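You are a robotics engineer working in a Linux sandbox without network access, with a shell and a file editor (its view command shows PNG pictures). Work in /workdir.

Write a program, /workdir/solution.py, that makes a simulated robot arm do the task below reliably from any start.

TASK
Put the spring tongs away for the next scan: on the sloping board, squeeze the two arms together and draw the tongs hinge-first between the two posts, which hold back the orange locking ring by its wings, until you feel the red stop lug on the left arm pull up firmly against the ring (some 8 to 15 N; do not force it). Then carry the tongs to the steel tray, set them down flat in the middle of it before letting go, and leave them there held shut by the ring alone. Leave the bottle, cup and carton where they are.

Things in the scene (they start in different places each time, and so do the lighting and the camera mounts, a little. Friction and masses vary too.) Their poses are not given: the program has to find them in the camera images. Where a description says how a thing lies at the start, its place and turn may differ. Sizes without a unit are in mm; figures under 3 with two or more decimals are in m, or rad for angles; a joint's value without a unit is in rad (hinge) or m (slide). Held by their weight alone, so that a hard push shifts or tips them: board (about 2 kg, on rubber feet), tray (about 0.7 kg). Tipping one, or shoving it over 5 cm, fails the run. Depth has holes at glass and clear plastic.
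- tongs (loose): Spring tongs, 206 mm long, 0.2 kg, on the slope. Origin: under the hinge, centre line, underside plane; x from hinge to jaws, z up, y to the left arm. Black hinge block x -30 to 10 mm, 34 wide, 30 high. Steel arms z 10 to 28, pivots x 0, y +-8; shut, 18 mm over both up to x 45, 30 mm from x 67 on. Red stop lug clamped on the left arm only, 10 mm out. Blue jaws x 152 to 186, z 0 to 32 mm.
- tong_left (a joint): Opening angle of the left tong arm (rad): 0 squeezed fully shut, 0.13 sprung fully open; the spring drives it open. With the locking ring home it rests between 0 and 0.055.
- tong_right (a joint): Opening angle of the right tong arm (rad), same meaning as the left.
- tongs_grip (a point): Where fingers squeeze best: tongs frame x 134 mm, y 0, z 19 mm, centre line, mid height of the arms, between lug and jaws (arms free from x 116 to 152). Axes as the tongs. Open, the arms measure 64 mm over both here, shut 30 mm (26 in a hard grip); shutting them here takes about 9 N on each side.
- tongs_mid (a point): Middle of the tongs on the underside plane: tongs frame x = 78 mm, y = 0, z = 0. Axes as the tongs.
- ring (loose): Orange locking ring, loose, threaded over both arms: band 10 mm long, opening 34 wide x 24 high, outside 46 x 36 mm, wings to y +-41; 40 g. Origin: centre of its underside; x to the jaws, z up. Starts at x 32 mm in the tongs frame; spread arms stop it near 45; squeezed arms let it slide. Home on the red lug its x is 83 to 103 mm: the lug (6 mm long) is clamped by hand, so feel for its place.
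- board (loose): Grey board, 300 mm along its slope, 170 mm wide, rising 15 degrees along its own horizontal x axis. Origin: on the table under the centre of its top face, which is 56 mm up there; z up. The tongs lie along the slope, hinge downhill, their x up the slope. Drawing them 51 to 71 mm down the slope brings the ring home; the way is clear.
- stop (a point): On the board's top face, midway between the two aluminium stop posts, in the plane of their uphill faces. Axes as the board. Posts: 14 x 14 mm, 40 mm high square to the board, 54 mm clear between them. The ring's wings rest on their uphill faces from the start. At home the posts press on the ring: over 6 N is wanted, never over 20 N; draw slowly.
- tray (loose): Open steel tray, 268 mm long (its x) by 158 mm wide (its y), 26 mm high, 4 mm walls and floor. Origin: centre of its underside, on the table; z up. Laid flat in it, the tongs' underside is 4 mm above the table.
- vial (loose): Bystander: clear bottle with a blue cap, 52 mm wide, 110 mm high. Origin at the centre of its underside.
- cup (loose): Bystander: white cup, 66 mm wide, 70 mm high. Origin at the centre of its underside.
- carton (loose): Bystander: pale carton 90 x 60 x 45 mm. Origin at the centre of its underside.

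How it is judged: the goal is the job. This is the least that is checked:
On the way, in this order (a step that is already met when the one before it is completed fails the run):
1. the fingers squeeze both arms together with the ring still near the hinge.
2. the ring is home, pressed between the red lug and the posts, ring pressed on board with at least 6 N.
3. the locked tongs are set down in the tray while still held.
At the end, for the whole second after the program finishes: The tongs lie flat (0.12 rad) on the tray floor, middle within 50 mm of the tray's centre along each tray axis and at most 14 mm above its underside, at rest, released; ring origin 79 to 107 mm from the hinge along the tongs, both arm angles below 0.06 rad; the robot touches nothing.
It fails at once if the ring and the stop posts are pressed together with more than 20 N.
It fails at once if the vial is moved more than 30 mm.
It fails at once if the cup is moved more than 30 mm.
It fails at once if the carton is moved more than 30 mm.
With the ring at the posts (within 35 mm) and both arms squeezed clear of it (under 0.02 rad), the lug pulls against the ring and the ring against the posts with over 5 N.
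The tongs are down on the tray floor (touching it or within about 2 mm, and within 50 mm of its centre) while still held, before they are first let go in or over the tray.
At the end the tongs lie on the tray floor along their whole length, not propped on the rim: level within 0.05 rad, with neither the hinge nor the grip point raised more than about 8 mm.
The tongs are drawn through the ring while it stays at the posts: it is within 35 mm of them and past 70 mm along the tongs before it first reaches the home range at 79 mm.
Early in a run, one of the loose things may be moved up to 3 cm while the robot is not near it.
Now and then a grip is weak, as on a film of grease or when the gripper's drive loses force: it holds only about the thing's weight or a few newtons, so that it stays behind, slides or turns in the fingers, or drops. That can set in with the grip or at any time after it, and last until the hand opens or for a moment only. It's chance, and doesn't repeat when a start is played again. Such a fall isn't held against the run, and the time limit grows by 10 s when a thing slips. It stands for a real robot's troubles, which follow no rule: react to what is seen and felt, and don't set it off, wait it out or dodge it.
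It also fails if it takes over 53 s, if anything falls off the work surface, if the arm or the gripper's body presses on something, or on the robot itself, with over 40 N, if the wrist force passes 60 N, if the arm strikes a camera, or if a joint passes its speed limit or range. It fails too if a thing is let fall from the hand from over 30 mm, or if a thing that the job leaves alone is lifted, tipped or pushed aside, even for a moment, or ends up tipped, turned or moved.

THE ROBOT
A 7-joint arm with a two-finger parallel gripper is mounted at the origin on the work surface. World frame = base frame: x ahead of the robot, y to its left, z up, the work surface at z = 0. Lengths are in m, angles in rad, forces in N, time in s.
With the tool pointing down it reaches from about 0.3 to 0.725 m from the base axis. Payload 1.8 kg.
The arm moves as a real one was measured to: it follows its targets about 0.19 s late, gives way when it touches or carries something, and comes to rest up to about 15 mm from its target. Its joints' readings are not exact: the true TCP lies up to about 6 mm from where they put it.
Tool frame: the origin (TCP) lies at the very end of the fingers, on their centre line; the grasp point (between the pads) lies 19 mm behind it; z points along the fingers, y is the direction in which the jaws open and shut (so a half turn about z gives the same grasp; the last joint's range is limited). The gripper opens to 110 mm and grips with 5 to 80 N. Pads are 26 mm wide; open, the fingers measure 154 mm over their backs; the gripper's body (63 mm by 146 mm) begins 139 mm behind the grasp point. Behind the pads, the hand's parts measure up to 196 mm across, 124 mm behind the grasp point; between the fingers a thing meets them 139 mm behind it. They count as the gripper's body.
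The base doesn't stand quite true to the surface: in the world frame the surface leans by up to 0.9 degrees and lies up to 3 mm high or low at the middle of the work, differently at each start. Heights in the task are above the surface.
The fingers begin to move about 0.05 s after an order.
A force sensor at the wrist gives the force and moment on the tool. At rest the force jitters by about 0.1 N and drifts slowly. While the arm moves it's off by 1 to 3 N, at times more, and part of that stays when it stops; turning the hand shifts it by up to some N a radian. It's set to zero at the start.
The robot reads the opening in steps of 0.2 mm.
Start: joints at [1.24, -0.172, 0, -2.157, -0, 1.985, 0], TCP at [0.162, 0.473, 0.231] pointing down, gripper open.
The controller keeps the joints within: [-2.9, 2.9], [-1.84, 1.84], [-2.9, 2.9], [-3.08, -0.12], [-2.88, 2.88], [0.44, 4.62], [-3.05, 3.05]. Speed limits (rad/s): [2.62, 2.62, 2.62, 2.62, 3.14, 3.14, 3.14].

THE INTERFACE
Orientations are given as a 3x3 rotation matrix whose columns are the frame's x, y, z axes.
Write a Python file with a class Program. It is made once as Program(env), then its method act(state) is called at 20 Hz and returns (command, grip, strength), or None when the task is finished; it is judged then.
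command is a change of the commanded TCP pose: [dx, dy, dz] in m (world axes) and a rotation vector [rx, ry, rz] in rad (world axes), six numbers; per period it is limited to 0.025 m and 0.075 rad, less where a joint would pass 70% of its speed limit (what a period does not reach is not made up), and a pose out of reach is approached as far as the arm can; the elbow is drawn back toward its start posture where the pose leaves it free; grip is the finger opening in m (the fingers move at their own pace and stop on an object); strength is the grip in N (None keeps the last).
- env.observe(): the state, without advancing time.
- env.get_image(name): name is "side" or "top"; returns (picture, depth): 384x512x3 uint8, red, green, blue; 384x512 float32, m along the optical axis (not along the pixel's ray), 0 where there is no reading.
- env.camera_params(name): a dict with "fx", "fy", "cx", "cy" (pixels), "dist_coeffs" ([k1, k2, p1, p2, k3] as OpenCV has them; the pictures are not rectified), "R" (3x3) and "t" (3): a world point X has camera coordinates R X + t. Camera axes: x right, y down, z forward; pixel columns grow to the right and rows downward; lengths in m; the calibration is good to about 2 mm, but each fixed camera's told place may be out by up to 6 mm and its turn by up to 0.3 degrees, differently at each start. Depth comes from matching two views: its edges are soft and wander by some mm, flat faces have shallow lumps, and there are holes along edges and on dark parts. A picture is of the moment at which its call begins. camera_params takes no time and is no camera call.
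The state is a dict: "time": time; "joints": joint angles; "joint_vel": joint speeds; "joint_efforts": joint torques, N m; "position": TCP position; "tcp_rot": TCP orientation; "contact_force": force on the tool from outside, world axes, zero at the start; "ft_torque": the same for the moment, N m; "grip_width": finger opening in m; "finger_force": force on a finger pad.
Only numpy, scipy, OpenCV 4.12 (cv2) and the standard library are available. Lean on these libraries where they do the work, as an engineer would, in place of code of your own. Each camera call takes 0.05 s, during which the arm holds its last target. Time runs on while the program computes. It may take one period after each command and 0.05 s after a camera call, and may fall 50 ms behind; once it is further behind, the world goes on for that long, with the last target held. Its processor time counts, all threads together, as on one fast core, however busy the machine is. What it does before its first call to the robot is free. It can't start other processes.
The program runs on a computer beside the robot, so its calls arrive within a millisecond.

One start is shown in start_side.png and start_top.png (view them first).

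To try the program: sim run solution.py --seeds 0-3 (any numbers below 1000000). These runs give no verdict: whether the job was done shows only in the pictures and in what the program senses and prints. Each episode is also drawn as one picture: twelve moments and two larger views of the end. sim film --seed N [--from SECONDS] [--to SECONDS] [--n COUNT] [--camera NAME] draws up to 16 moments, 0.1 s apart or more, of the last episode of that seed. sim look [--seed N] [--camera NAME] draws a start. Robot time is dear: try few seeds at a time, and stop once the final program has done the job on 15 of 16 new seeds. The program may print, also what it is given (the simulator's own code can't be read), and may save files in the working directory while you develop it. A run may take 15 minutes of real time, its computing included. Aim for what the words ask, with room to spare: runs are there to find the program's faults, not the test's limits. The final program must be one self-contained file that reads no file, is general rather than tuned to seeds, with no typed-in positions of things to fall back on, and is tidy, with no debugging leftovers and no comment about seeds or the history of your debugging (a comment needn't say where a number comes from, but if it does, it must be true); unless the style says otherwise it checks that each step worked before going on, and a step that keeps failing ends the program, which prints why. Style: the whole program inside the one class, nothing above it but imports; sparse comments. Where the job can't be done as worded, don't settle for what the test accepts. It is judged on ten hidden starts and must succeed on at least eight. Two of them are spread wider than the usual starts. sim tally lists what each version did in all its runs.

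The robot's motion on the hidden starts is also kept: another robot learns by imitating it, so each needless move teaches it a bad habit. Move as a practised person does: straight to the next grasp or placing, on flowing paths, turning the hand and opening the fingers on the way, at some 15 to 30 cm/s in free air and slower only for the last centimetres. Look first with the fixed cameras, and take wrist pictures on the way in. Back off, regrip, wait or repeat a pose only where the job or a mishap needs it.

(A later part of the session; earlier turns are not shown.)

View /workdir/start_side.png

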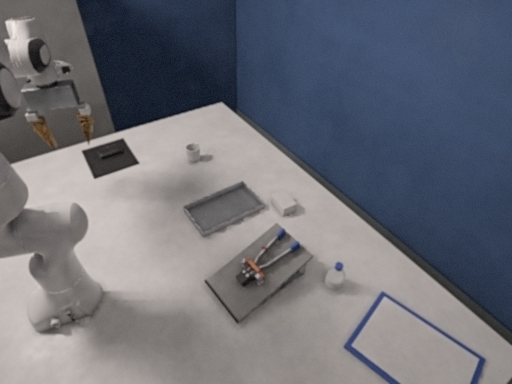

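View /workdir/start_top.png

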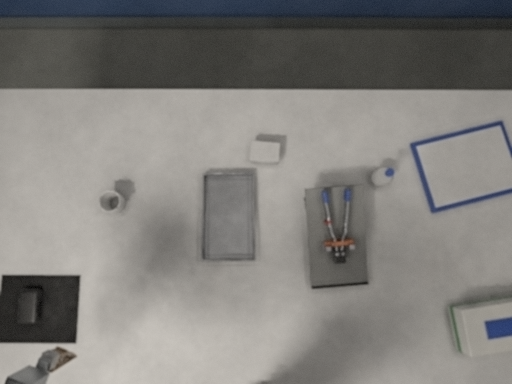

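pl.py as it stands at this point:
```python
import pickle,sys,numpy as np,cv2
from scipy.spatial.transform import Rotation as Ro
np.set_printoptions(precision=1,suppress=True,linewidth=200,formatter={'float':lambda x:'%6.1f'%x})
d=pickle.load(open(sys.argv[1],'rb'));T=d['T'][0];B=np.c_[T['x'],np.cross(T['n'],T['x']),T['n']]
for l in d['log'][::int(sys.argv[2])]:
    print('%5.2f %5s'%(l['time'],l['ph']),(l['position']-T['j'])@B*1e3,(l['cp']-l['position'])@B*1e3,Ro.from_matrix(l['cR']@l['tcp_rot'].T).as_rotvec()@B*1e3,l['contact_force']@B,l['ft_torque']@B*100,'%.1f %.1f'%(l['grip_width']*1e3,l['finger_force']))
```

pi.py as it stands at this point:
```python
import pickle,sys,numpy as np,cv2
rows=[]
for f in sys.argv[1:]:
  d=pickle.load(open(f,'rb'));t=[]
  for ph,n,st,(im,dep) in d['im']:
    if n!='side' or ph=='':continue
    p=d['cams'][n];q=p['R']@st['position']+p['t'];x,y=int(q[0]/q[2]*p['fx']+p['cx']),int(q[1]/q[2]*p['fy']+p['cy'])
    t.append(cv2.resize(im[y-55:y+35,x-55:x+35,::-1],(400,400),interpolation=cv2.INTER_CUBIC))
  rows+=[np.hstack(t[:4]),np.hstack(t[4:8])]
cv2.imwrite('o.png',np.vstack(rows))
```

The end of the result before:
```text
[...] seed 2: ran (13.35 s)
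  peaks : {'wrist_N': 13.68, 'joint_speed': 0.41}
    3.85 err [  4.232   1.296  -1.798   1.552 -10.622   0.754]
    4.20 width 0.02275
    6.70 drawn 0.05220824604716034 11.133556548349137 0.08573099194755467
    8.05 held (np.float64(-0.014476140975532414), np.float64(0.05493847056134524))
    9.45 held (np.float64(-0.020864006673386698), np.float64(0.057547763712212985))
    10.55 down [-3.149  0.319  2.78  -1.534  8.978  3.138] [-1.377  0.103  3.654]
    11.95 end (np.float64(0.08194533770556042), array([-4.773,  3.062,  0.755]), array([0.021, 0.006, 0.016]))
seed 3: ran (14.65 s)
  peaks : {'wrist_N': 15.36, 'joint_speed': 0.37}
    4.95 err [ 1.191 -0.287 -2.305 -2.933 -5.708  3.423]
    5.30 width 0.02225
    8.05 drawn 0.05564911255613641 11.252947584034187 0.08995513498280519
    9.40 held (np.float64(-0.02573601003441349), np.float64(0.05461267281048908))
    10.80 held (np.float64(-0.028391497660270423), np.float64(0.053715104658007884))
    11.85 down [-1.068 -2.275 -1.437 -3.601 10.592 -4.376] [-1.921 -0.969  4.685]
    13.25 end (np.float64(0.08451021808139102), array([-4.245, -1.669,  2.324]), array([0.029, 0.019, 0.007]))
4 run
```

```bash
cd /workdir; ls pics; cat > pl.py <<'E'
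import pickle,sys,numpy as np,cv2
from scipy.spatial.transform import Rotation as Ro
np.set_printoptions(linewidth=220,formatter={'float':lambda x:'%5.1f'%x})
d=pickle.load(open(f'data/run{sys.argv[1]}.pkl','rb'));L=d['log']
a,b=(float(sys.argv[3]),float(sys.argv[4])) if len(sys.argv)>3 else (0,99)
for i in range(1,len(L)-1,int(sys.argv[2])):
    l=L[i]
    if not a<=l['time']<=b: continue
    B=l['tcp_rot']@np.diag([1,-1,-1]);pose=np.r_[l['position'],Ro.from_matrix(B).as_euler('ZYX')]
    v=(L[i+1]['position']-L[i-1]['position'])/(L[i+1]['time']-L[i-1]['time'])
    print('%5.2f %7s'%(l['time'],l['ph'][-7:]),pose[:3]*1e3,pose[3:]*57.3,'v%3d'%(np.linalg.norm(v)*1e3),'e',(l['ref']-pose)[:3]@B*1e3,(l['ref']-pose)[3:]*57.3,'F',l['contact_force']@B,'%.1f %.0f'%(l['grip_width']*1e3,l['finger_force']))
E
python3 pl.py 2 2
cat > pi.py <<'E'
import pickle,sys,numpy as np,cv2
rows=[]
for f in sys.argv[1:]:
  d=pickle.load(open(f'data/run{f}.pkl','rb'));t=[]
  ims=d['ims']
  for k,(n,st,(im,dep),off) in enumerate(ims):
    if st['time']<.5 or (n=='top' and k<len(ims)-2):continue
    p=d['cams'][n];q=p['R']@(st['position']-[.04,0,.03])+p['t'];x,y=q[0]/q[2]*p['fx']+p['cx'],q[1]/q[2]*p['fy']+p['cy']
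    I=cv2.resize(cv2.getRectSubPix(np.ascontiguousarray(im[...,::-1]),(120,120),(x,y)),(320,320),interpolation=cv2.INTER_CUBIC)
    cv2.putText(I,'%s %.1f'%(f,st['time']),(5,20),0,.6,(0,255,255));t.append(I)
  t=t[:-1]
  while len(t)%5:t.append(t[0]*0)
  rows+=[np.hstack(t[i:i+5]) for i in range(0,len(t),5)]
cv2.imwrite('o.png',np.vstack(rows))
E
python3 pi.py 2 3
```

View /workdir/o.png

```text
film_14_0.png
film_14_1.png
film_18_0.png
film_18_1.png
film_18_2.png
film_18_3.png
 0.15   grasp [162.0 471.8 230.1] [ 71.1   0.1  -0.0] v  0 e [  0.0   0.0   0.0] [  0.0  -0.0  -0.0] F [ -0.0   0.1   0.0] 110.5 0
 0.25   grasp [162.0 471.8 230.1] [ 71.1   0.1   0.0] v  0 e [  0.0   0.0  -0.0] [  0.0  -0.0  -0.0] F [ -0.1  -0.0   0.0] 97.0 0
 0.35   grasp [162.1 471.8 230.1] [ 71.0   0.1   0.0] v  3 e [ -0.0  -0.1  -0.0] [ -0.0  -0.0  -0.0] F [ -0.1   0.2   0.1] 94.2 0
 0.45   grasp [163.2 470.9 229.6] [ 70.8   0.2   0.0] v 36 e [ -0.0  -1.6  -0.0] [ -0.3  -0.2  -0.0] F [  0.0   0.7  -0.1] 94.0 0
 0.55   grasp [168.6 467.5 227.9] [ 69.6   0.4   0.1] v101 e [  0.2  -4.0   0.3] [ -0.5  -0.6  -0.0] F [  0.3   1.5   0.8] 94.0 0
 0.65   grasp [181.5 462.2 224.7] [ 67.1   0.2   0.2] v186 e [ -1.0  -5.8   1.0] [ -0.7  -1.0  -0.1] F [  0.8   2.9   0.4] 94.0 0
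 0.75   grasp [202.5 454.4 220.4] [ 63.4  -0.5   0.5] v266 e [ -3.5  -5.7   1.8] [ -0.8  -0.9  -0.2] F [  0.1   0.8  -0.4] 94.0 0
 0.85   grasp [229.2 442.0 215.9] [ 58.9  -1.5   0.6] v316 e [ -4.6  -2.6   2.1] [ -0.7  -0.7  -0.2] F [  0.5   0.3   0.1] 94.0 0
 0.95   grasp [256.7 425.9 212.0] [ 54.2  -2.6   0.7] v313 e [ -3.6   2.6   1.7] [ -0.4  -0.5  -0.1] F [  0.2  -0.4   0.2] 94.0 0
 1.05   grasp [281.0 409.3 208.8] [ 49.4  -3.6   0.7] v272 e [ -1.2   5.6   0.6] [ -0.2  -0.3   0.0] F [ -0.4  -1.4   0.3] 94.0 0
 1.15   grasp [301.5 395.3 205.8] [ 44.8  -4.6   0.9] v231 e [  1.6   4.5  -1.0] [ -0.1  -0.1   0.1] F [ -0.9  -1.0   1.5] 94.0 0
 1.25   grasp [320.4 384.2 202.5] [ 40.3  -5.7   1.0] v219 e [  3.8   0.7  -2.1] [ -0.1   0.1   0.0] F [ -0.9  -0.4  -0.4] 94.0 0
 1.35   grasp [339.9 373.7 199.1] [ 35.9  -6.7   1.3] v236 e [  5.7  -2.8  -3.2] [ -0.2   0.3  -0.0] F [ -1.8   0.7  -1.0] 94.0 0
 1.45   grasp [362.1 362.1 195.8] [ 31.4  -7.6   1.5] v268 e [  6.5  -3.7  -4.4] [ -0.2   0.4  -0.1] F [ -0.6   0.5  -1.3] 94.0 0
 1.55   grasp [386.6 348.9 190.8] [ 26.8  -8.5   1.8] v291 e [  6.3  -1.9  -3.8] [ -0.1   0.4  -0.2] F [  0.0   0.3  -0.7] 94.0 0
 1.65   grasp [411.5 334.6 184.1] [ 22.2  -9.2   1.9] v293 e [  6.2   1.1  -1.6] [ -0.0   0.2  -0.2] F [ -0.7  -0.2  -0.1] 94.0 0
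 1.75   grasp [436.2 321.3 177.8] [ 17.6  -9.8   1.9] v279 e [  5.6   3.0   0.5] [  0.1   0.0  -0.1] F [ -0.9  -1.5  -0.5] 94.0 0
 1.85   grasp [460.4 310.2 173.1] [ 13.1 -10.5   2.0] v264 e [  4.4   2.4   1.1] [  0.0  -0.1   0.0] F [ -0.2  -0.4  -0.8] 94.0 0
 1.95   grasp [484.3 300.6 169.6] [  8.7 -11.3   2.0] v258 e [  3.3   0.1   0.5] [ -0.0  -0.1   0.1] F [ -1.8   0.3   0.2] 94.0 0
 2.10   grasp [519.6 285.1 165.0] [  2.1 -12.6   2.2] v251 e [  2.8  -2.6  -1.1] [ -0.2  -0.1   0.1] F [  0.7  -0.3  -0.7] 94.0 0
 2.20   grasp [540.0 274.2 161.1] [ -1.8 -13.2   2.3] v247 e [  5.9  -3.9  -2.3] [ -0.8  -0.3   0.2] F [ -1.6   1.3  -0.5] 94.0 0
 2.30   grasp [563.4 261.1 157.3] [ -6.6 -14.1   2.6] v281 e [  5.3  -2.2  -2.6] [ -0.4  -0.2   0.1] F [  0.6  -0.1  -0.0] 94.0 0
 2.40   grasp [586.9 247.3 152.9] [-10.9 -15.0   2.8] v234 e [  0.7   1.1  -0.6] [  0.2  -0.1   0.2] F [ -0.8  -0.3   0.6] 94.0 0
 2.55   grasp [611.6 234.2 145.8] [-14.9 -15.9   3.0] v117 e [ -6.2   3.0   5.7] [  0.4   0.0   0.6] F [  0.5  -1.2  -0.1] 94.0 0
 2.65   grasp [618.0 233.1 143.0] [-16.2 -16.3   3.4] v 34 e [ -7.5   1.1   8.6] [  0.6   0.1   0.7] F [  0.7  -0.4  -0.9] 94.0 0
 2.75   grasp [619.1 234.9 143.1] [-16.7 -16.5   3.7] v 25 e [ -7.8  -1.9   8.1] [  0.8   0.1   0.6] F [ -0.3  -0.1  -0.2] 94.0 0
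 2.85   grasp [619.0 237.2 143.7] [-16.7 -16.6   4.0] v 19 e [ -8.6  -6.4   5.3] [  0.8   0.3   0.4] F [ -0.4   0.1   0.5] 94.0 0
 2.95   grasp [617.1 237.6 141.6] [-16.7 -16.7   4.2] v 47 e [ -7.4  -8.1   1.6] [  0.7   0.3   0.1] F [ -0.2  -0.1   0.8] 94.0 0
 3.05   grasp [614.6 235.2 135.9] [-16.8 -16.6   4.4] v 85 e [ -4.3  -5.1  -1.5] [  0.9   0.2  -0.1] F [  0.3  -0.5   0.5] 94.0 0
 3.15   grasp [611.7 231.0 127.6] [-16.9 -16.4   4.5] v100 e [ -0.5   0.3  -4.5] [  1.0   0.1  -0.2] F [  0.2  -0.6   0.7] 94.0 0
 3.25   grasp [610.5 227.5 118.3] [-16.8 -16.4   4.5] v 99 e [  2.2   4.7  -6.8] [  0.9   0.0  -0.2] F [ -0.8  -1.2   0.7] 94.0 0
 3.40   grasp [613.5 226.4 103.2] [-16.3 -16.5   4.3] v105 e [  3.4   6.0  -5.1] [  0.4   0.1  -0.0] F [ -0.0  -0.4   0.2] 94.0 0
 3.50   grasp [615.5 227.4  93.5] [-16.0 -16.5   4.2] v 88 e [  4.6   5.3  -1.2] [  0.1   0.1   0.1] F [ -0.6  -0.7   0.1] 94.0 0
 3.60   grasp [618.5 229.1  86.9] [-15.8 -16.4   4.0] v 59 e [  4.3   3.3   3.0] [ -0.1   0.1   0.3] F [ -0.6  -0.5  -0.1] 94.0 0
 3.70   grasp [623.0 230.7  85.2] [-15.7 -16.5   4.0] v 49 e [  2.6   0.7   5.1] [ -0.2   0.2   0.3] F [ -0.9  -0.9   0.7] 94.0 1
 3.80   grasp [627.5 231.5  87.7] [-15.8 -16.8   4.2] v 54 e [ -0.7  -1.5   4.1] [ -0.1   0.5   0.1] F [ -0.2   0.3   0.5] 94.0 0
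 3.95   grasp [632.4 231.2  91.8] [-15.9 -17.1   4.5] v 30 e [ -6.5  -2.6   1.6] [ -0.0   0.8  -0.2] F [  0.2   0.0   0.5] 94.0 0
 4.05   grasp [633.1 230.7  92.1] [-15.9 -17.1   4.6] v  3 e [ -7.3  -2.3   1.5] [  0.0   0.8  -0.3] F [  2.2  -0.1   1.4] 68.0 3
 4.15   grasp [632.8 232.7  92.5] [-15.9 -17.1   4.8] v 27 e [ -6.6  -4.2   1.1] [  0.0   0.7  -0.5] F [  0.4   0.8   2.1] 28.2 17
 4.25    draw [632.1 234.0  92.4] [-15.8 -17.0   4.8] v  3 e [-10.2  -5.4   1.0] [ -0.1   0.7  -0.5] F [  0.7  -0.7   1.6] 22.8 60
 4.35    draw [632.1 233.9  92.3] [-15.9 -17.0   4.8] v  1 e [-14.7  -5.2   1.1] [ -0.1   0.6  -0.5] F [  0.4   0.4   2.0] 22.8 60
 4.45    draw [632.0 233.9  92.3] [-15.9 -16.9   4.8] v  3 e [-19.0  -5.1   1.2] [ -0.0   0.6  -0.5] F [  1.4   0.5   1.8] 22.8 60
 4.55    draw [631.1 233.6  92.1] [-15.9 -16.8   4.8] v 17 e [-22.7  -4.6   1.4] [ -0.0   0.5  -0.5] F [  1.7   0.5   1.6] 22.8 60
 4.65    draw [628.4 233.3  91.4] [-15.8 -16.6   4.7] v 36 e [-24.6  -3.6   1.7] [ -0.1   0.3  -0.4] F [  2.0  -0.0   1.6] 22.8 60
 4.75    draw [624.2 233.4  90.3] [-15.7 -16.4   4.6] v 49 e [-24.9  -2.5   1.6] [ -0.2   0.0  -0.3] F [  1.8   0.2   1.1] 22.8 60
 4.85    draw [618.9 233.9  88.8] [-15.6 -16.1   4.5] v 58 e [-24.0  -1.5   1.3] [ -0.3  -0.3  -0.2] F [  1.2   0.3   0.6] 22.8 61
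 4.95    draw [613.3 234.1  87.3] [-15.6 -15.8   4.4] v 58 e [-22.8  -0.2   1.0] [ -0.3  -0.5  -0.1] F [  0.9  -0.2   0.4] 22.8 61
 5.05    draw [608.0 234.3  86.1] [-15.7 -15.7   4.2] v 49 e [-22.0   1.0   0.6] [ -0.2  -0.6   0.1] F [  3.6   2.5  -1.6] 22.8 61
 5.15    draw [602.8 234.8  84.6] [-15.8 -15.7   3.9] v 58 e [-21.2   1.9   0.6] [ -0.1  -0.7   0.4] F [  1.1  -0.1   0.4] 22.8 61
 5.25    draw [597.0 235.4  83.2] [-15.9 -15.6   3.7] v 59 e [-19.4   2.8   0.3] [ -0.0  -0.7   0.6] F [  1.0   0.4   0.1] 22.8 61
 5.35    draw [591.9 236.5  81.8] [-15.8 -15.7   3.6] v 50 e [-17.5   3.2   0.2] [ -0.1  -0.7   0.7] F [  0.6  -0.0  -0.1] 22.8 61
 5.45    draw [587.4 237.9  80.4] [-15.8 -15.8   3.7] v 47 e [-15.7   3.1   0.2] [ -0.1  -0.5   0.6] F [  0.4  -0.5   0.2] 22.8 61
 5.55    draw [583.3 239.3  79.2] [-15.8 -16.0   3.9] v 34 e [-14.2   2.8   0.2] [ -0.1  -0.4   0.4] F [  0.0  -0.5   0.3] 22.8 61
 5.65    draw [582.2 239.9  79.0] [-15.9 -16.3   4.1] v  1 e [-15.9   2.6   0.2] [  0.0  -0.0   0.2] F [  4.5  -1.4  -2.1] 22.8 60
 5.75    draw [582.2 239.8  78.9] [-16.0 -16.6   4.2] v  0 e [-18.9   2.6   0.3] [  0.1   0.2   0.1] F [  5.1  -1.3  -2.1] 22.8 60
 5.85    draw [582.1 239.9  78.9] [-16.0 -16.7   4.3] v  0 e [-21.9   2.6   0.4] [  0.1   0.4   0.1] F [  6.0  -1.6  -2.1] 22.8 60
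 5.95    draw [582.1 240.0  78.9] [-16.0 -16.7   4.3] v  0 e [-24.8   2.5   0.4] [  0.1   0.4   0.0] F [  6.6  -1.6  -2.2] 22.8 60
 6.05    draw [582.0 240.0  78.9] [-16.0 -16.8   4.3] v  0 e [-27.7   2.5   0.4] [  0.1   0.4   0.0] F [  7.4  -1.8  -2.3] 22.8 60
 6.15    draw [582.0 240.0  78.9] [-16.1 -16.8   4.3] v  0 e [-30.7   2.4   0.4] [  0.1   0.4  -0.0] F [  8.6  -2.0  -2.8] 22.8 60
 6.25    draw [581.9 240.1  78.9] [-16.1 -16.8   4.3] v  0 e [-33.3   2.4   0.4] [  0.2   0.5  -0.0] F [  9.8  -2.6  -3.2] 22.8 60
 6.35    draw [581.9 240.2  78.9] [-16.1 -16.9   4.3] v  0 e [-34.9   2.3   0.4] [  0.2   0.5  -0.0] F [ 10.9  -2.7  -3.4] 22.8 60
 6.45    draw [581.8 240.3  78.9] [-16.1 -16.9   4.3] v  0 e [-36.0   2.3   0.4] [  0.2   0.5  -0.0] F [ 11.6  -3.3  -3.5] 22.8 60
 6.55    draw [581.8 240.3  78.9] [-16.1 -16.9   4.3] v  0 e [-36.6   2.2   0.4] [  0.1   0.5  -0.0] F [ 12.1  -3.6  -3.8] 22.8 60
 6.65    draw [581.8 240.3  78.9] [-16.1 -16.9   4.3] v  0 e [-36.9   2.2   0.4] [  0.1   0.5  -0.0] F [ 12.3  -3.9  -3.8] 22.5 60
 6.75    draw [581.8 240.3  78.9] [-16.1 -16.9   4.3] v  0 e [-30.9   2.2   0.4] [  0.2   0.5  -0.0] F [ 12.6  -3.9  -3.7] 22.5 60
 6.85    draw [581.8 240.2  78.9] [-16.1 -16.8   4.3] v  1 e [-25.0   2.3   0.3] [  0.2   0.5  -0.0] F [ 11.8  -3.4  -3.5] 22.8 60
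 6.95    draw [582.0 240.3  79.0] [-16.1 -16.8   4.4] v  2 e [-19.1   2.2   0.2] [  0.2   0.5  -0.1] F [  9.1  -3.5  -3.8] 22.8 60
 7.05    draw [582.1 240.3  79.1] [-16.1 -16.7   4.5] v  2 e [-13.3   2.2   0.1] [  0.2   0.4  -0.2] F [  7.3  -3.4  -4.3] 22.8 60
 7.15    draw [582.1 240.4  79.6] [-16.1 -16.4   4.5] v  8 e [ -7.4   2.1  -0.5] [  0.2   0.1  -0.2] F [  5.6  -2.8  -4.0] 22.8 61
 7.25   carry [582.1 240.9  80.5] [-15.9 -16.1   4.4] v 15 e [  0.0   0.0   0.0] [  0.0   0.0   0.0] F [  2.6  -2.7  -3.7] 22.8 61
 7.35   carry [582.5 243.0  81.4] [-15.8 -15.8   4.4] v 27 e [ -0.0  -2.2  -0.8] [ -0.1  -0.3   0.0] F [  0.9  -1.7  -2.7] 22.8 61
 7.45   carry [583.0 245.5  82.1] [-15.7 -15.7   4.4] v 17 e [ -0.1  -4.8  -1.3] [ -0.2  -0.4   0.0] F [  1.6  -1.6  -2.6] 22.8 61
 7.55   carry [583.1 245.9  82.4] [-15.8 -15.5   4.3] v  6 e [  0.2  -5.1  -0.8] [ -0.2  -0.4   0.0] F [  1.6  -0.8  -4.1] 22.8 61
 7.65   carry [582.4 245.1  83.5] [-16.0 -14.6   4.2] v 31 e [  1.3  -4.0   1.7] [  0.0  -0.2  -0.1] F [  1.1  -0.4  -4.7] 22.8 61
 7.75   carry [580.5 242.8  88.1] [-16.2 -12.8   3.5] v 83 e [  3.2  -1.0   4.8] [  0.2   0.1  -0.0] F [  0.1  -0.3  -5.4] 22.8 61
 7.85   carry [577.1 239.5  98.5] [-16.2  -9.8   2.3] v142 e [  5.5   3.0   5.8] [  0.3   0.3   0.3] F [ -1.9  -2.1  -4.1] 22.8 61
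 7.95   carry [574.6 238.2 114.8] [-16.1  -6.4   1.2] v182 e [  6.8   4.7   2.7] [  0.2   0.4   0.5] F [ -1.9  -1.3  -2.9] 22.8 60
 8.10   carry [579.6 238.3 141.2] [-16.0  -2.5   0.5] v160 e [  3.2   0.5  -7.5] [  0.0   0.7  -0.0] F [  0.7   0.1   0.9] 22.8 60
 8.20   carry [586.8 234.8 149.7] [-15.8  -1.1   0.5] v104 e [  0.6  -5.8 -10.7] [ -0.1   0.7  -0.3] F [ -0.6   1.1   0.0] 22.8 60
 8.30   carry [593.9 222.9 147.5] [-15.7  -0.1   0.2] v194 e [  0.0 -10.0  -6.9] [ -0.2   0.1  -0.2] F [ -1.2   2.2  -1.0] 22.8 60
 8.40   carry [601.2 200.9 138.6] [-15.7   0.6  -0.1] v293 e [  0.0 -10.1   1.9] [ -0.2  -0.6   0.2] F [  0.1   1.9  -2.8] 22.8 61
 8.50   carry [608.2 170.2 130.8] [-15.9   1.2  -0.6] v339 e [  0.2  -5.3   9.7] [ -0.1  -1.2   0.7] F [  0.3  -0.7  -4.4] 22.8 61
 8.60   carry [616.2 136.7 129.2] [-16.1   1.3  -0.7] v339 e [ -1.0   1.5  11.3] [  0.1  -1.3   0.9] F [  0.3  -0.6  -4.6] 22.8 61
 8.70   carry [625.8 105.8 132.7] [-16.2   0.9  -0.4] v307 e [ -2.9   5.6   7.8] [  0.2  -1.0   0.6] F [  0.8  -1.1  -3.4] 22.8 61
 8.80   carry [635.3  79.5 138.2] [-16.2   0.4   0.1] v262 e [ -3.5   5.1   2.3] [  0.2  -0.5   0.2] F [  0.6  -1.2  -1.6] 22.8 61
 8.90   carry [643.1  57.0 143.6] [-16.1  -0.2   0.5] v230 e [ -1.3   1.4  -3.1] [  0.1   0.1  -0.2] F [  0.1   0.0  -1.9] 22.8 61
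 9.00   carry [649.0  35.5 147.2] [-15.9  -0.6   0.8] v230 e [  2.7  -2.7  -6.7] [ -0.0   0.5  -0.4] F [ -2.1  -0.3  -1.7] 22.8 61
 9.10   carry [654.6  11.9 147.8] [-15.9  -0.6   0.8] v260 e [  6.6  -4.7  -7.3] [ -0.1   0.4  -0.3] F [ -1.4  -0.3  -1.9] 22.8 61
 9.20   carry [661.8 -15.1 145.7] [-15.9  -0.3   0.7] v299 e [  8.0  -3.9  -5.1] [ -0.1   0.2  -0.2] F [ -0.2   1.0  -4.0] 22.8 61
 9.30   carry [671.6 -44.8 142.1] [-16.0  -0.1   0.6] v321 e [  6.3  -1.2  -1.6] [  0.0  -0.0  -0.0] F [  0.2  -0.4  -2.6] 22.8 61
 9.40   carry [682.7 -74.7 138.8] [-16.1  -0.0   0.6] v304 e [  3.1   1.4   1.7] [  0.1  -0.2   0.1] F [ -0.0  -0.0  -2.0] 22.8 61
 9.55   carry [697.6 -114.2 136.4] [-16.2  -0.0   0.6] v232 e [  0.3   2.4   4.1] [  0.2  -0.1   0.1] F [  1.3  -1.1  -3.7] 22.8 61
 9.65   carry [704.6 -133.2 137.0] [-16.1   0.0   0.6] v178 e [ -0.2   1.9   3.5] [  0.1  -0.2   0.1] F [  1.6  -1.9  -2.3] 22.8 61
 9.75   carry [710.2 -147.1 138.2] [-15.8  -0.1   0.6] v116 e [ -2.6   3.1   1.3] [ -0.0  -0.1   0.2] F [  1.1  -2.0  -2.2] 22.8 60
 9.85   carry [713.2 -153.5 136.0] [-15.3  -0.2   0.6] v 53 e [ -5.8   4.5  -2.0] [  0.0  -0.0   0.2] F [  1.3  -1.6  -1.3] 22.8 60
 9.95   carry [710.9 -150.9 127.8] [-14.7   0.4   0.8] v129 e [ -4.9   3.1  -6.2] [  0.1  -0.7  -0.0] F [ -0.1  -1.7  -1.0] 22.8 60
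10.05   carry [709.5 -144.6 112.1] [-14.2   0.8   1.0] v210 e [ -3.6  -2.0  -9.6] [  0.1  -1.0  -0.3] F [ -0.2   0.1   0.4] 22.8 60
10.15   carry [709.7 -139.6  87.9] [-13.8   0.5   1.2] v276 e [ -2.9  -6.7  -8.9] [ -0.2  -0.8  -0.4] F [ -0.4   0.3  -1.7] 22.8 60
10.25   carry [708.0 -138.5  58.5] [-13.7   0.3   1.1] v296 e [ -1.1  -7.3  -2.8] [ -0.3  -0.5  -0.3] F [  0.3  -1.2  -2.4] 22.8 61
10.35   carry [704.0 -140.6  30.9] [-13.8   0.4   0.9] v243 e [  2.2  -4.2   6.4] [ -0.2  -0.6  -0.1] F [ -0.4   0.3  -4.6] 22.5 61
10.45   carry [701.2 -143.8  12.7] [-13.9   0.5   0.8] v 89 e [  4.1  -0.3  12.6] [ -0.1  -0.7   0.0] F [  0.8   0.0  -1.0] 22.2 60
10.55 release [702.1 -144.8  13.1] [-14.1   0.3   1.0] v 32 e [  0.0   0.0   0.0] [  0.0   0.0   0.0] F [ -1.2  -0.0  -0.5] 22.2 60
10.65 release [703.3 -145.1  15.5] [-14.1   0.1   1.1] v 22 e [ -1.2  -0.1  -2.5] [  0.0   0.2  -0.1] F [ -0.8  -0.1  -1.4] 31.8 8
10.75 release [705.1 -144.7  17.1] [-14.1  -0.2   1.2] v 22 e [ -2.9  -0.9  -4.0] [  0.0   0.5  -0.3] F [  0.0  -0.1  -0.1] 55.8 0
10.85 release [706.0 -143.9  17.6] [-14.1  -0.3   1.3] v  8 e [ -3.6  -2.0  -4.5] [ -0.0   0.6  -0.3] F [ -0.4  -0.7   0.1] 59.5 0
10.95 release [706.1 -143.4  17.6] [-14.0  -0.3   1.3] v  1 e [ -3.5  -2.5  -4.4] [ -0.1   0.6  -0.3] F [ -0.1  -0.5   0.0] 60.0 0
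11.05 release [705.9 -143.9  17.5] [-13.9  -0.3   1.2] v  9 e [ -3.5  -1.9  -3.2] [ -0.2   0.5  -0.3] F [ -0.4  -0.4   0.1] 60.0 0
11.15 release [706.2 -145.1  18.7] [-13.8  -0.4   1.1] v 38 e [ -3.8  -0.7   2.0] [ -0.3   0.6  -0.1] F [ -0.7  -0.2  -1.2] 60.0 0
11.25 release [708.2 -146.7  25.3] [-13.7  -0.7   1.0] v111 e [ -5.7   0.3   8.8] [ -0.4   0.9  -0.1] F [ -0.8  -0.7  -1.8] 60.0 0
11.35 release [709.0 -147.2  41.4] [-13.6  -0.7   1.0] v213 e [ -6.1   0.4  12.5] [ -0.5   0.8  -0.1] F [ -1.1  -1.0  -2.8] 60.0 0
11.45 release [708.7 -146.7  67.4] [-13.4  -0.6   1.0] v294 e [ -5.2  -0.2   9.2] [ -0.6   0.6  -0.2] F [  0.2  -0.0  -0.1] 60.0 0
11.55 release [708.0 -146.1  98.2] [-13.5  -0.6   1.1] v296 e [ -4.0  -1.1  -1.1] [ -0.5   0.5  -0.3] F [  0.3  -0.4   1.3] 60.0 0
11.65 release [706.6 -145.7 124.2] [-13.7  -0.8   1.1] v204 e [ -2.3  -1.5 -12.8] [ -0.3   0.6  -0.3] F [  0.0  -0.6   1.9] 60.0 0
11.75 release [704.6 -145.6 137.5] [-13.8  -0.9   1.0] v 60 e [ -0.2  -1.3 -18.9] [ -0.2   0.7  -0.2] F [ -0.3   0.2   3.1] 60.0 0
11.85 release [702.9 -145.8 136.6] [-13.9  -0.7   0.9] v 63 e [  1.4  -0.6 -16.3] [ -0.1   0.4  -0.1] F [  0.2  -0.8   1.9] 60.0 0
```

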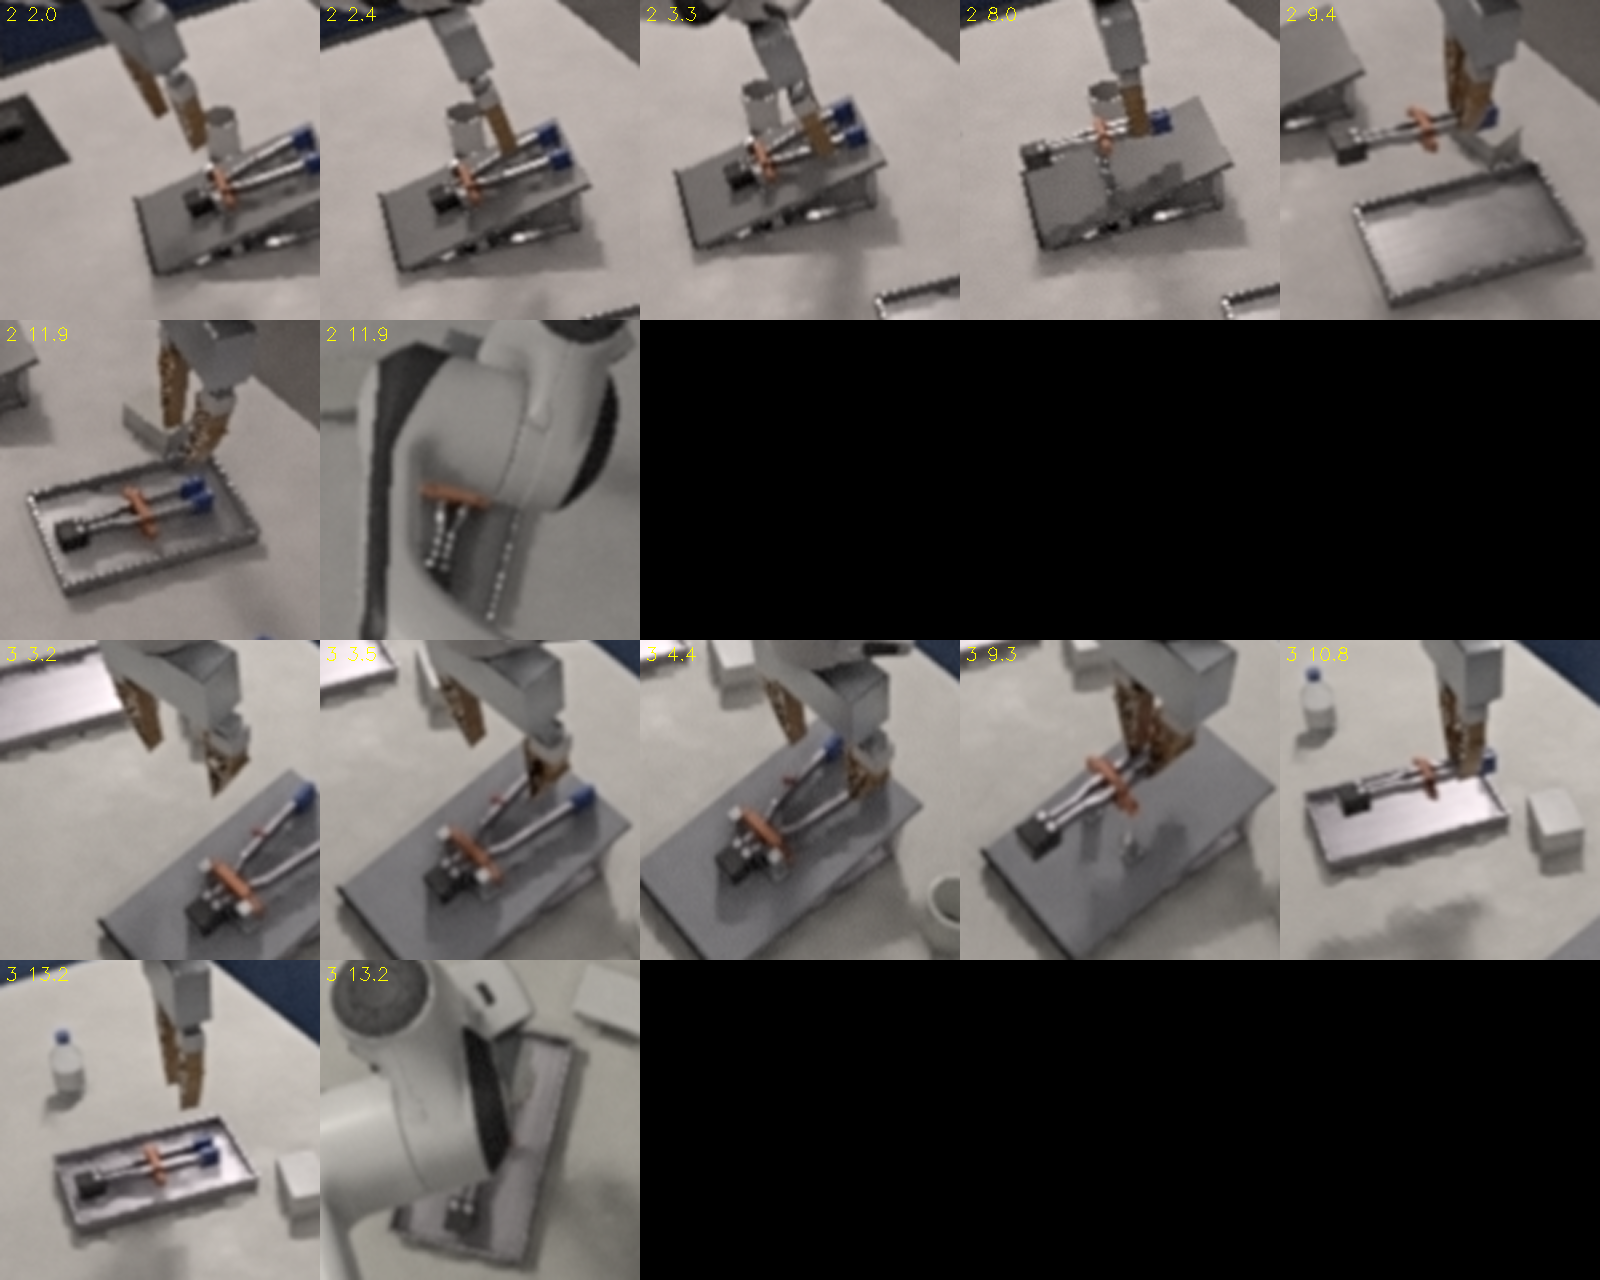

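```bash
cd /workdir; cat > idn.py <<'E'
import pickle,numpy as np
from scipy.interpolate import CubicSpline
from scipy.spatial.transform import Rotation as Ro
np.set_printoptions(precision=4,suppress=True,linewidth=200)
for dly in(0,.025,.05,.075,.1,.125):
  A=[[] for _ in range(6)];Y=[[] for _ in range(6)]
  for s in range(4):
    L=pickle.load(open(f'data/run{s}.pkl','rb'))['log'][:-1]
    t=np.array([l['time'] for l in L]);X=np.array([np.r_[l['position'],Ro.from_matrix(l['tcp_rot']@np.diag([1,-1,-1])).as_euler('ZYX')] for l in L]);C=np.array([l['sent'] for l in L])
    ts=np.r_[t[1:]-.05];C=C[:-1]
    sp=CubicSpline(t,X);tt=np.arange(.3,t[-1]-.2,.025)
    ph=np.array([L[np.searchsorted(t,a)]['ph'] for a in tt]);tt=tt[ph!='draw']
    c=np.mean([C[np.clip(np.searchsorted(ts,tt-dly+o)-1,0,None)] for o in np.linspace(-.024,.024,5)],0)
    x,v,a=sp(tt),sp(tt,1),(sp(tt+.03,1)-sp(tt-.03,1))/.06
    az=np.arctan2(x[:,1],x[:,0])
    def pol(u):
        u=u.copy();u[:,0],u[:,1]=u[:,0]*np.cos(az)+u[:,1]*np.sin(az),-u[:,0]*np.sin(az)+u[:,1]*np.cos(az);return u
    e,v,a=pol(c-x),pol(v),pol(a)
    for k in range(6):
        A[k].append(np.c_[v[:,k],a[:,k],np.tanh(v[:,k]/.02),np.eye(4)[[s]*len(tt)]]);Y[k].append(e[:,k])
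  print(dly)
  for k in range(6):
    a,y=np.vstack(A[k]),np.concatenate(Y[k]);c=np.linalg.lstsq(a,y,rcond=None)[0];print('  ',k,c,np.std(a@c-y).round(4))
E
python3 idn.py
```

```text
0
   0 [ 0.2677  0.0212 -0.0011  0.0034  0.0031  0.0032  0.0027] 0.006
   1 [ 0.2011  0.0215 -0.0005 -0.0005 -0.0031 -0.0002 -0.0034] 0.0055
   2 [0.1444 0.0238 0.0049 0.0036 0.0031 0.004  0.0032] 0.0062
   3 [0.2235 0.0136 0.0004 0.0015 0.0065 0.0057 0.0041] 0.0121
   4 [ 0.2748  0.0146 -0.0033 -0.008  -0.0039 -0.0034 -0.0077] 0.017
   5 [ 0.1664  0.0147 -0.0023  0.0069 -0.0058  0.0083 -0.0067] 0.0121
0.025
   0 [ 0.2446  0.0184 -0.0007  0.0034  0.0031  0.0031  0.0028] 0.0054
   1 [ 0.1773  0.0184 -0.0002 -0.0002 -0.0031  0.0002 -0.0033] 0.0047
   2 [0.1367 0.0205 0.0045 0.0037 0.0032 0.0042 0.0033] 0.0052
   3 [0.1989 0.0111 0.001  0.0016 0.0068 0.0059 0.0045] 0.011
   4 [ 0.2517  0.0121 -0.0022 -0.0079 -0.0038 -0.0033 -0.0074] 0.0159
   5 [ 0.1642  0.0135 -0.002   0.0068 -0.0058  0.0082 -0.0066] 0.0119
0.05
   0 [ 0.2209  0.0156 -0.0003  0.0034  0.003   0.003   0.0028] 0.0049
   1 [ 0.153   0.0154  0.0001  0.0001 -0.0031  0.0005 -0.0033] 0.0042
   2 [0.1265 0.0172 0.0041 0.0038 0.0033 0.0043 0.0034] 0.0044
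   3 [0.174  0.0087 0.0016 0.0017 0.0071 0.006  0.0048] 0.0102
   4 [ 0.2272  0.0095 -0.001  -0.0077 -0.0036 -0.0031 -0.0071] 0.0151
   5 [ 0.1596  0.0121 -0.0017  0.0066 -0.0057  0.0081 -0.0066] 0.0116
0.075
   0 [0.1968 0.0127 0.0001 0.0033 0.003  0.003  0.0028] 0.0045
   1 [ 0.1285  0.0125  0.0004  0.0003 -0.003   0.0008 -0.0032] 0.0039
   2 [0.1136 0.014  0.0038 0.0039 0.0034 0.0045 0.0035] 0.0038
   3 [0.149  0.0059 0.0021 0.0018 0.0073 0.0061 0.005 ] 0.0098
   4 [ 0.2014  0.0071  0.0002 -0.0075 -0.0035 -0.0029 -0.0068] 0.0145
   5 [ 0.1528  0.0106 -0.0014  0.0065 -0.0057  0.0081 -0.0066] 0.0115
0.1
   0 [0.1723 0.0098 0.0003 0.0033 0.0029 0.0029 0.0027] 0.0042
   1 [ 0.1036  0.0099  0.0006  0.0005 -0.003   0.001  -0.0032] 0.0038
   2 [0.0984 0.011  0.0036 0.004  0.0035 0.0046 0.0035] 0.0035
   3 [0.1235 0.0028 0.0027 0.0018 0.0075 0.0062 0.0053] 0.0096
   4 [ 0.1743  0.0048  0.0013 -0.0073 -0.0033 -0.0028 -0.0064] 0.0141
   5 [ 0.1436  0.0091 -0.0012  0.0064 -0.0057  0.008  -0.0066] 0.0113
0.125
   0 [0.1474 0.007  0.0006 0.0032 0.0028 0.0028 0.0026] 0.0041
   1 [ 0.0785  0.0075  0.0009  0.0007 -0.003   0.0012 -0.0031] 0.0038
   2 [0.081  0.0083 0.0034 0.004  0.0035 0.0047 0.0036] 0.0033
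   3 [0.0975 0.0002 0.0032 0.0017 0.0076 0.0061 0.0054] 0.0096
   4 [ 0.1462  0.0028  0.0025 -0.0071 -0.0031 -0.0026 -0.0061] 0.0138
   5 [ 0.1322  0.0077 -0.001   0.0063 -0.0057  0.008  -0.0065] 0.0112
```

```bash
cd /workdir; cat > idj.py <<'E'
import pickle,numpy as np,sys
from scipy.interpolate import CubicSpline
from scipy.spatial.transform import Rotation as Ro
np.set_printoptions(precision=4,suppress=True,linewidth=200)
DH=[(0,.333,0),(0,0,-1),(0,.316,1),(.0825,0,1),(-.0825,.384,-1),(0,0,1),(.088,0,1)]
def fk(q):
    T=np.eye(4);Z=[];O=[]
    for (a,d,s),t in zip(DH,q):
        ca,sa=(1,0) if s==0 else (0,s);c,n=np.cos(t),np.sin(t)
        T=T@np.array([[c,-n,0,a],[n*ca,c*ca,-sa,-d*sa],[n*sa,c*sa,ca,d*ca],[0,0,0,1]]);Z.append(T[:3,2]);O.append(T[:3,3])
    return T,np.array(Z),np.array(O)
runs=[]
for s in sys.argv[1:]:
    L=pickle.load(open(f'data/run{s}.pkl','rb'))['log'][:-1]
    l=L[60];T,_,_=fk(l['joints']);off=T[:3,:3].T@(l['position']-T[:3,3]);Rt=T[:3,:3].T@l['tcp_rot'];print(off,Ro.from_matrix(Rt).as_rotvec(),l['joints'],L[150]['joints'])
    Q=[]
    for l in L:
        q=l['joints'].copy();Rc=Ro.from_euler('ZYX',l['sent'][3:]).as_matrix()@np.diag([1,-1,-1])
        for _ in range(4):
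            T,Z,O=fk(q);p=T[:3,3]+T[:3,:3]@off;J=np.r_[np.cross(Z,p-O).T,Z.T]
            q+=np.linalg.pinv(J)@np.r_[l['sent'][:3]-p,Ro.from_matrix(Rc@(T[:3,:3]@Rt).T).as_rotvec()]
        Q.append(q)
    runs.append((L,np.array(Q)))
for dly in(.025,.05,.075,.1,.125):
  A=[[] for _ in range(7)];Y=[[] for _ in range(7)]
  for s,(L,C) in enumerate(runs):
    t=np.array([l['time'] for l in L]);X=np.array([l['joints'] for l in L]);V=np.array([l['joint_vel'] for l in L])
    ts=np.r_[t[1:]-.05];C=C[:-1]
    sp=CubicSpline(t,X);tt=np.arange(.3,t[-1]-.2,.025)
    ph=np.array([L[np.searchsorted(t,a)]['ph'] for a in tt]);tt=tt[ph!='draw']
    c=np.mean([C[np.clip(np.searchsorted(ts,tt-dly+o)-1,0,None)] for o in np.linspace(-.024,.024,5)],0)
    x,v,a=sp(tt),sp(tt,1),(sp(tt+.03,1)-sp(tt-.03,1))/.06
    for k in range(7):
        m=abs(v[:,k])>.01
        A[k].append(np.c_[v[:,k],a[:,k],np.sign(v[:,k]),a[:,[3,3,0,1,0,3,0][k]],np.eye(len(runs))[[s]*len(tt)]][m]);Y[k].append((c-x)[m,k])
  print(dly)
  for k in range(7):
    a,y=np.vstack(A[k]),np.concatenate(Y[k]);c=np.linalg.lstsq(a,y,rcond=None)[0];print('  ',k,c,np.std(a@c-y).round(4))
E
python3 idj.py 0 1 2 3
```

```text
[-0.     -0.      0.3483] [ 0. -0.  0.] [ 0.4739  0.1517 -0.2862 -2.1005 -0.0877  2.475   0.5533] [ 0.3084  0.1358 -0.0928 -2.3014 -0.1865  2.6617  0.6554]
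[ 0.     -0.      0.3483] [0. 0. 0.] [ 0.3695 -0.1805 -0.7015 -2.3745  0.0532  2.3759 -0.8019] [-0.4388  0.2132 -0.104  -2.1756  0.3758  2.5368 -1.1032]
[-0.     -0.      0.3483] [ 0. -0.  0.] [ 0.6324  0.1736 -0.2378 -2.1372 -0.15    2.5716  0.803 ] [ 0.5028  0.2012 -0.077  -2.1396 -0.1292  2.5204  0.8052]
[ 0.     -0.      0.3483] [0. 0. 0.] [ 0.3574 -0.1162 -0.6211 -2.342   0.0857  2.4379 -0.5853] [-0.3674  0.2571 -0.0728 -2.1517  0.333   2.6458 -0.762 ]
0.025
   0 [ 0.1578  0.0177 -0.0094  0.0013 -0.0082  0.0154 -0.0109  0.0129] 0.0152
   1 [ 0.2378  0.0252  0.01    0.0004 -0.005  -0.0012 -0.0028 -0.0031] 0.0184
   2 [ 0.1992 -0.0052 -0.0007 -0.0016 -0.0065 -0.0227 -0.0041 -0.0213] 0.0185
   3 [0.2451 0.0169 0.0117 0.0084 0.0022 0.0076 0.0066 0.004 ] 0.0157
   4 [ 0.1997  0.0027  0.0197 -0.001   0.0058 -0.0021  0.0097  0.0028] 0.0109
   5 [ 0.158   0.0134  0.0334 -0.002  -0.0092 -0.0124 -0.0108 -0.0116] 0.0114
   6 [ 0.1749  0.0093  0.023   0.0075 -0.0077  0.0053 -0.0049  0.0026] 0.0135
0.05
   0 [ 0.1347  0.0156 -0.0094  0.0012 -0.008   0.0156 -0.0108  0.0132] 0.0149
   1 [ 0.2195  0.0212  0.0098 -0.0006 -0.0058 -0.002  -0.0035 -0.0038] 0.0164
   2 [ 0.1722 -0.0072 -0.0005 -0.0019 -0.0065 -0.0227 -0.0041 -0.0212] 0.0185
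   3 [0.2281 0.0121 0.0106 0.0077 0.0022 0.0069 0.006  0.0037] 0.0142
   4 [ 0.1746 -0.0005  0.0197 -0.0014  0.0058 -0.002   0.0098  0.0029] 0.0109
   5 [ 0.1435  0.0104  0.0314 -0.0011 -0.0088 -0.0122 -0.0106 -0.0111] 0.0101
   6 [ 0.1521  0.0065  0.0224  0.0077 -0.0076  0.005  -0.005   0.0024] 0.0128
0.075
   0 [ 0.1113  0.0133 -0.0095  0.0011 -0.0079  0.0157 -0.0107  0.0134] 0.0149
   1 [ 0.2003  0.0172  0.0096 -0.0015 -0.0064 -0.0027 -0.0041 -0.0043] 0.015
   2 [ 0.1452 -0.0094 -0.0003 -0.002  -0.0065 -0.0227 -0.0041 -0.0211] 0.0185
   3 [0.2091 0.0076 0.0097 0.0069 0.0022 0.0063 0.0056 0.0034] 0.0134
   4 [ 0.1488 -0.0037  0.0199 -0.0015  0.0058 -0.0019  0.0099  0.003 ] 0.011
   5 [ 0.1263  0.0075  0.0299 -0.0002 -0.0085 -0.012  -0.0104 -0.0108] 0.0095
   6 [ 0.1288  0.0034  0.022   0.008  -0.0075  0.0048 -0.005   0.0022] 0.0125
0.1
   0 [ 0.0877  0.0108 -0.0095  0.0011 -0.0078  0.0158 -0.0105  0.0135] 0.015
   1 [ 0.1801  0.0133  0.0093 -0.0025 -0.0069 -0.0032 -0.0046 -0.0048] 0.0141
   2 [ 0.1178 -0.0118 -0.0001 -0.0018 -0.0065 -0.0228 -0.004  -0.021 ] 0.0185
   3 [0.1882 0.0034 0.0089 0.006  0.0022 0.006  0.0053 0.0032] 0.0131
   4 [ 0.1223 -0.007   0.02   -0.0013  0.0058 -0.0019  0.01    0.0031] 0.0111
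   5 [ 0.1067  0.0048  0.0288  0.0005 -0.0083 -0.012  -0.0103 -0.0106] 0.0094
   6 [ 0.1046 -0.      0.0218  0.0084 -0.0075  0.0048 -0.0051  0.0022] 0.0124
0.125
   0 [ 0.0636  0.0085 -0.0094  0.0011 -0.0076  0.0159 -0.0104  0.0137] 0.0151
   1 [ 0.159   0.0097  0.0089 -0.0034 -0.0073 -0.0037 -0.005  -0.0051] 0.0134
   2 [ 0.0899 -0.0139  0.     -0.0015 -0.0065 -0.0228 -0.0039 -0.021 ] 0.0185
   3 [ 0.1657 -0.0004  0.0084  0.005   0.0023  0.0057  0.0051  0.0031] 0.0132
   4 [ 0.095  -0.0098  0.0203 -0.0008  0.0059 -0.0018  0.0102  0.0032] 0.0112
   5 [ 0.0848  0.0025  0.0282  0.0013 -0.0083 -0.012  -0.0102 -0.0105] 0.0094
   6 [ 0.0797 -0.003   0.0217  0.0086 -0.0075  0.0048 -0.005   0.0023] 0.0124
```

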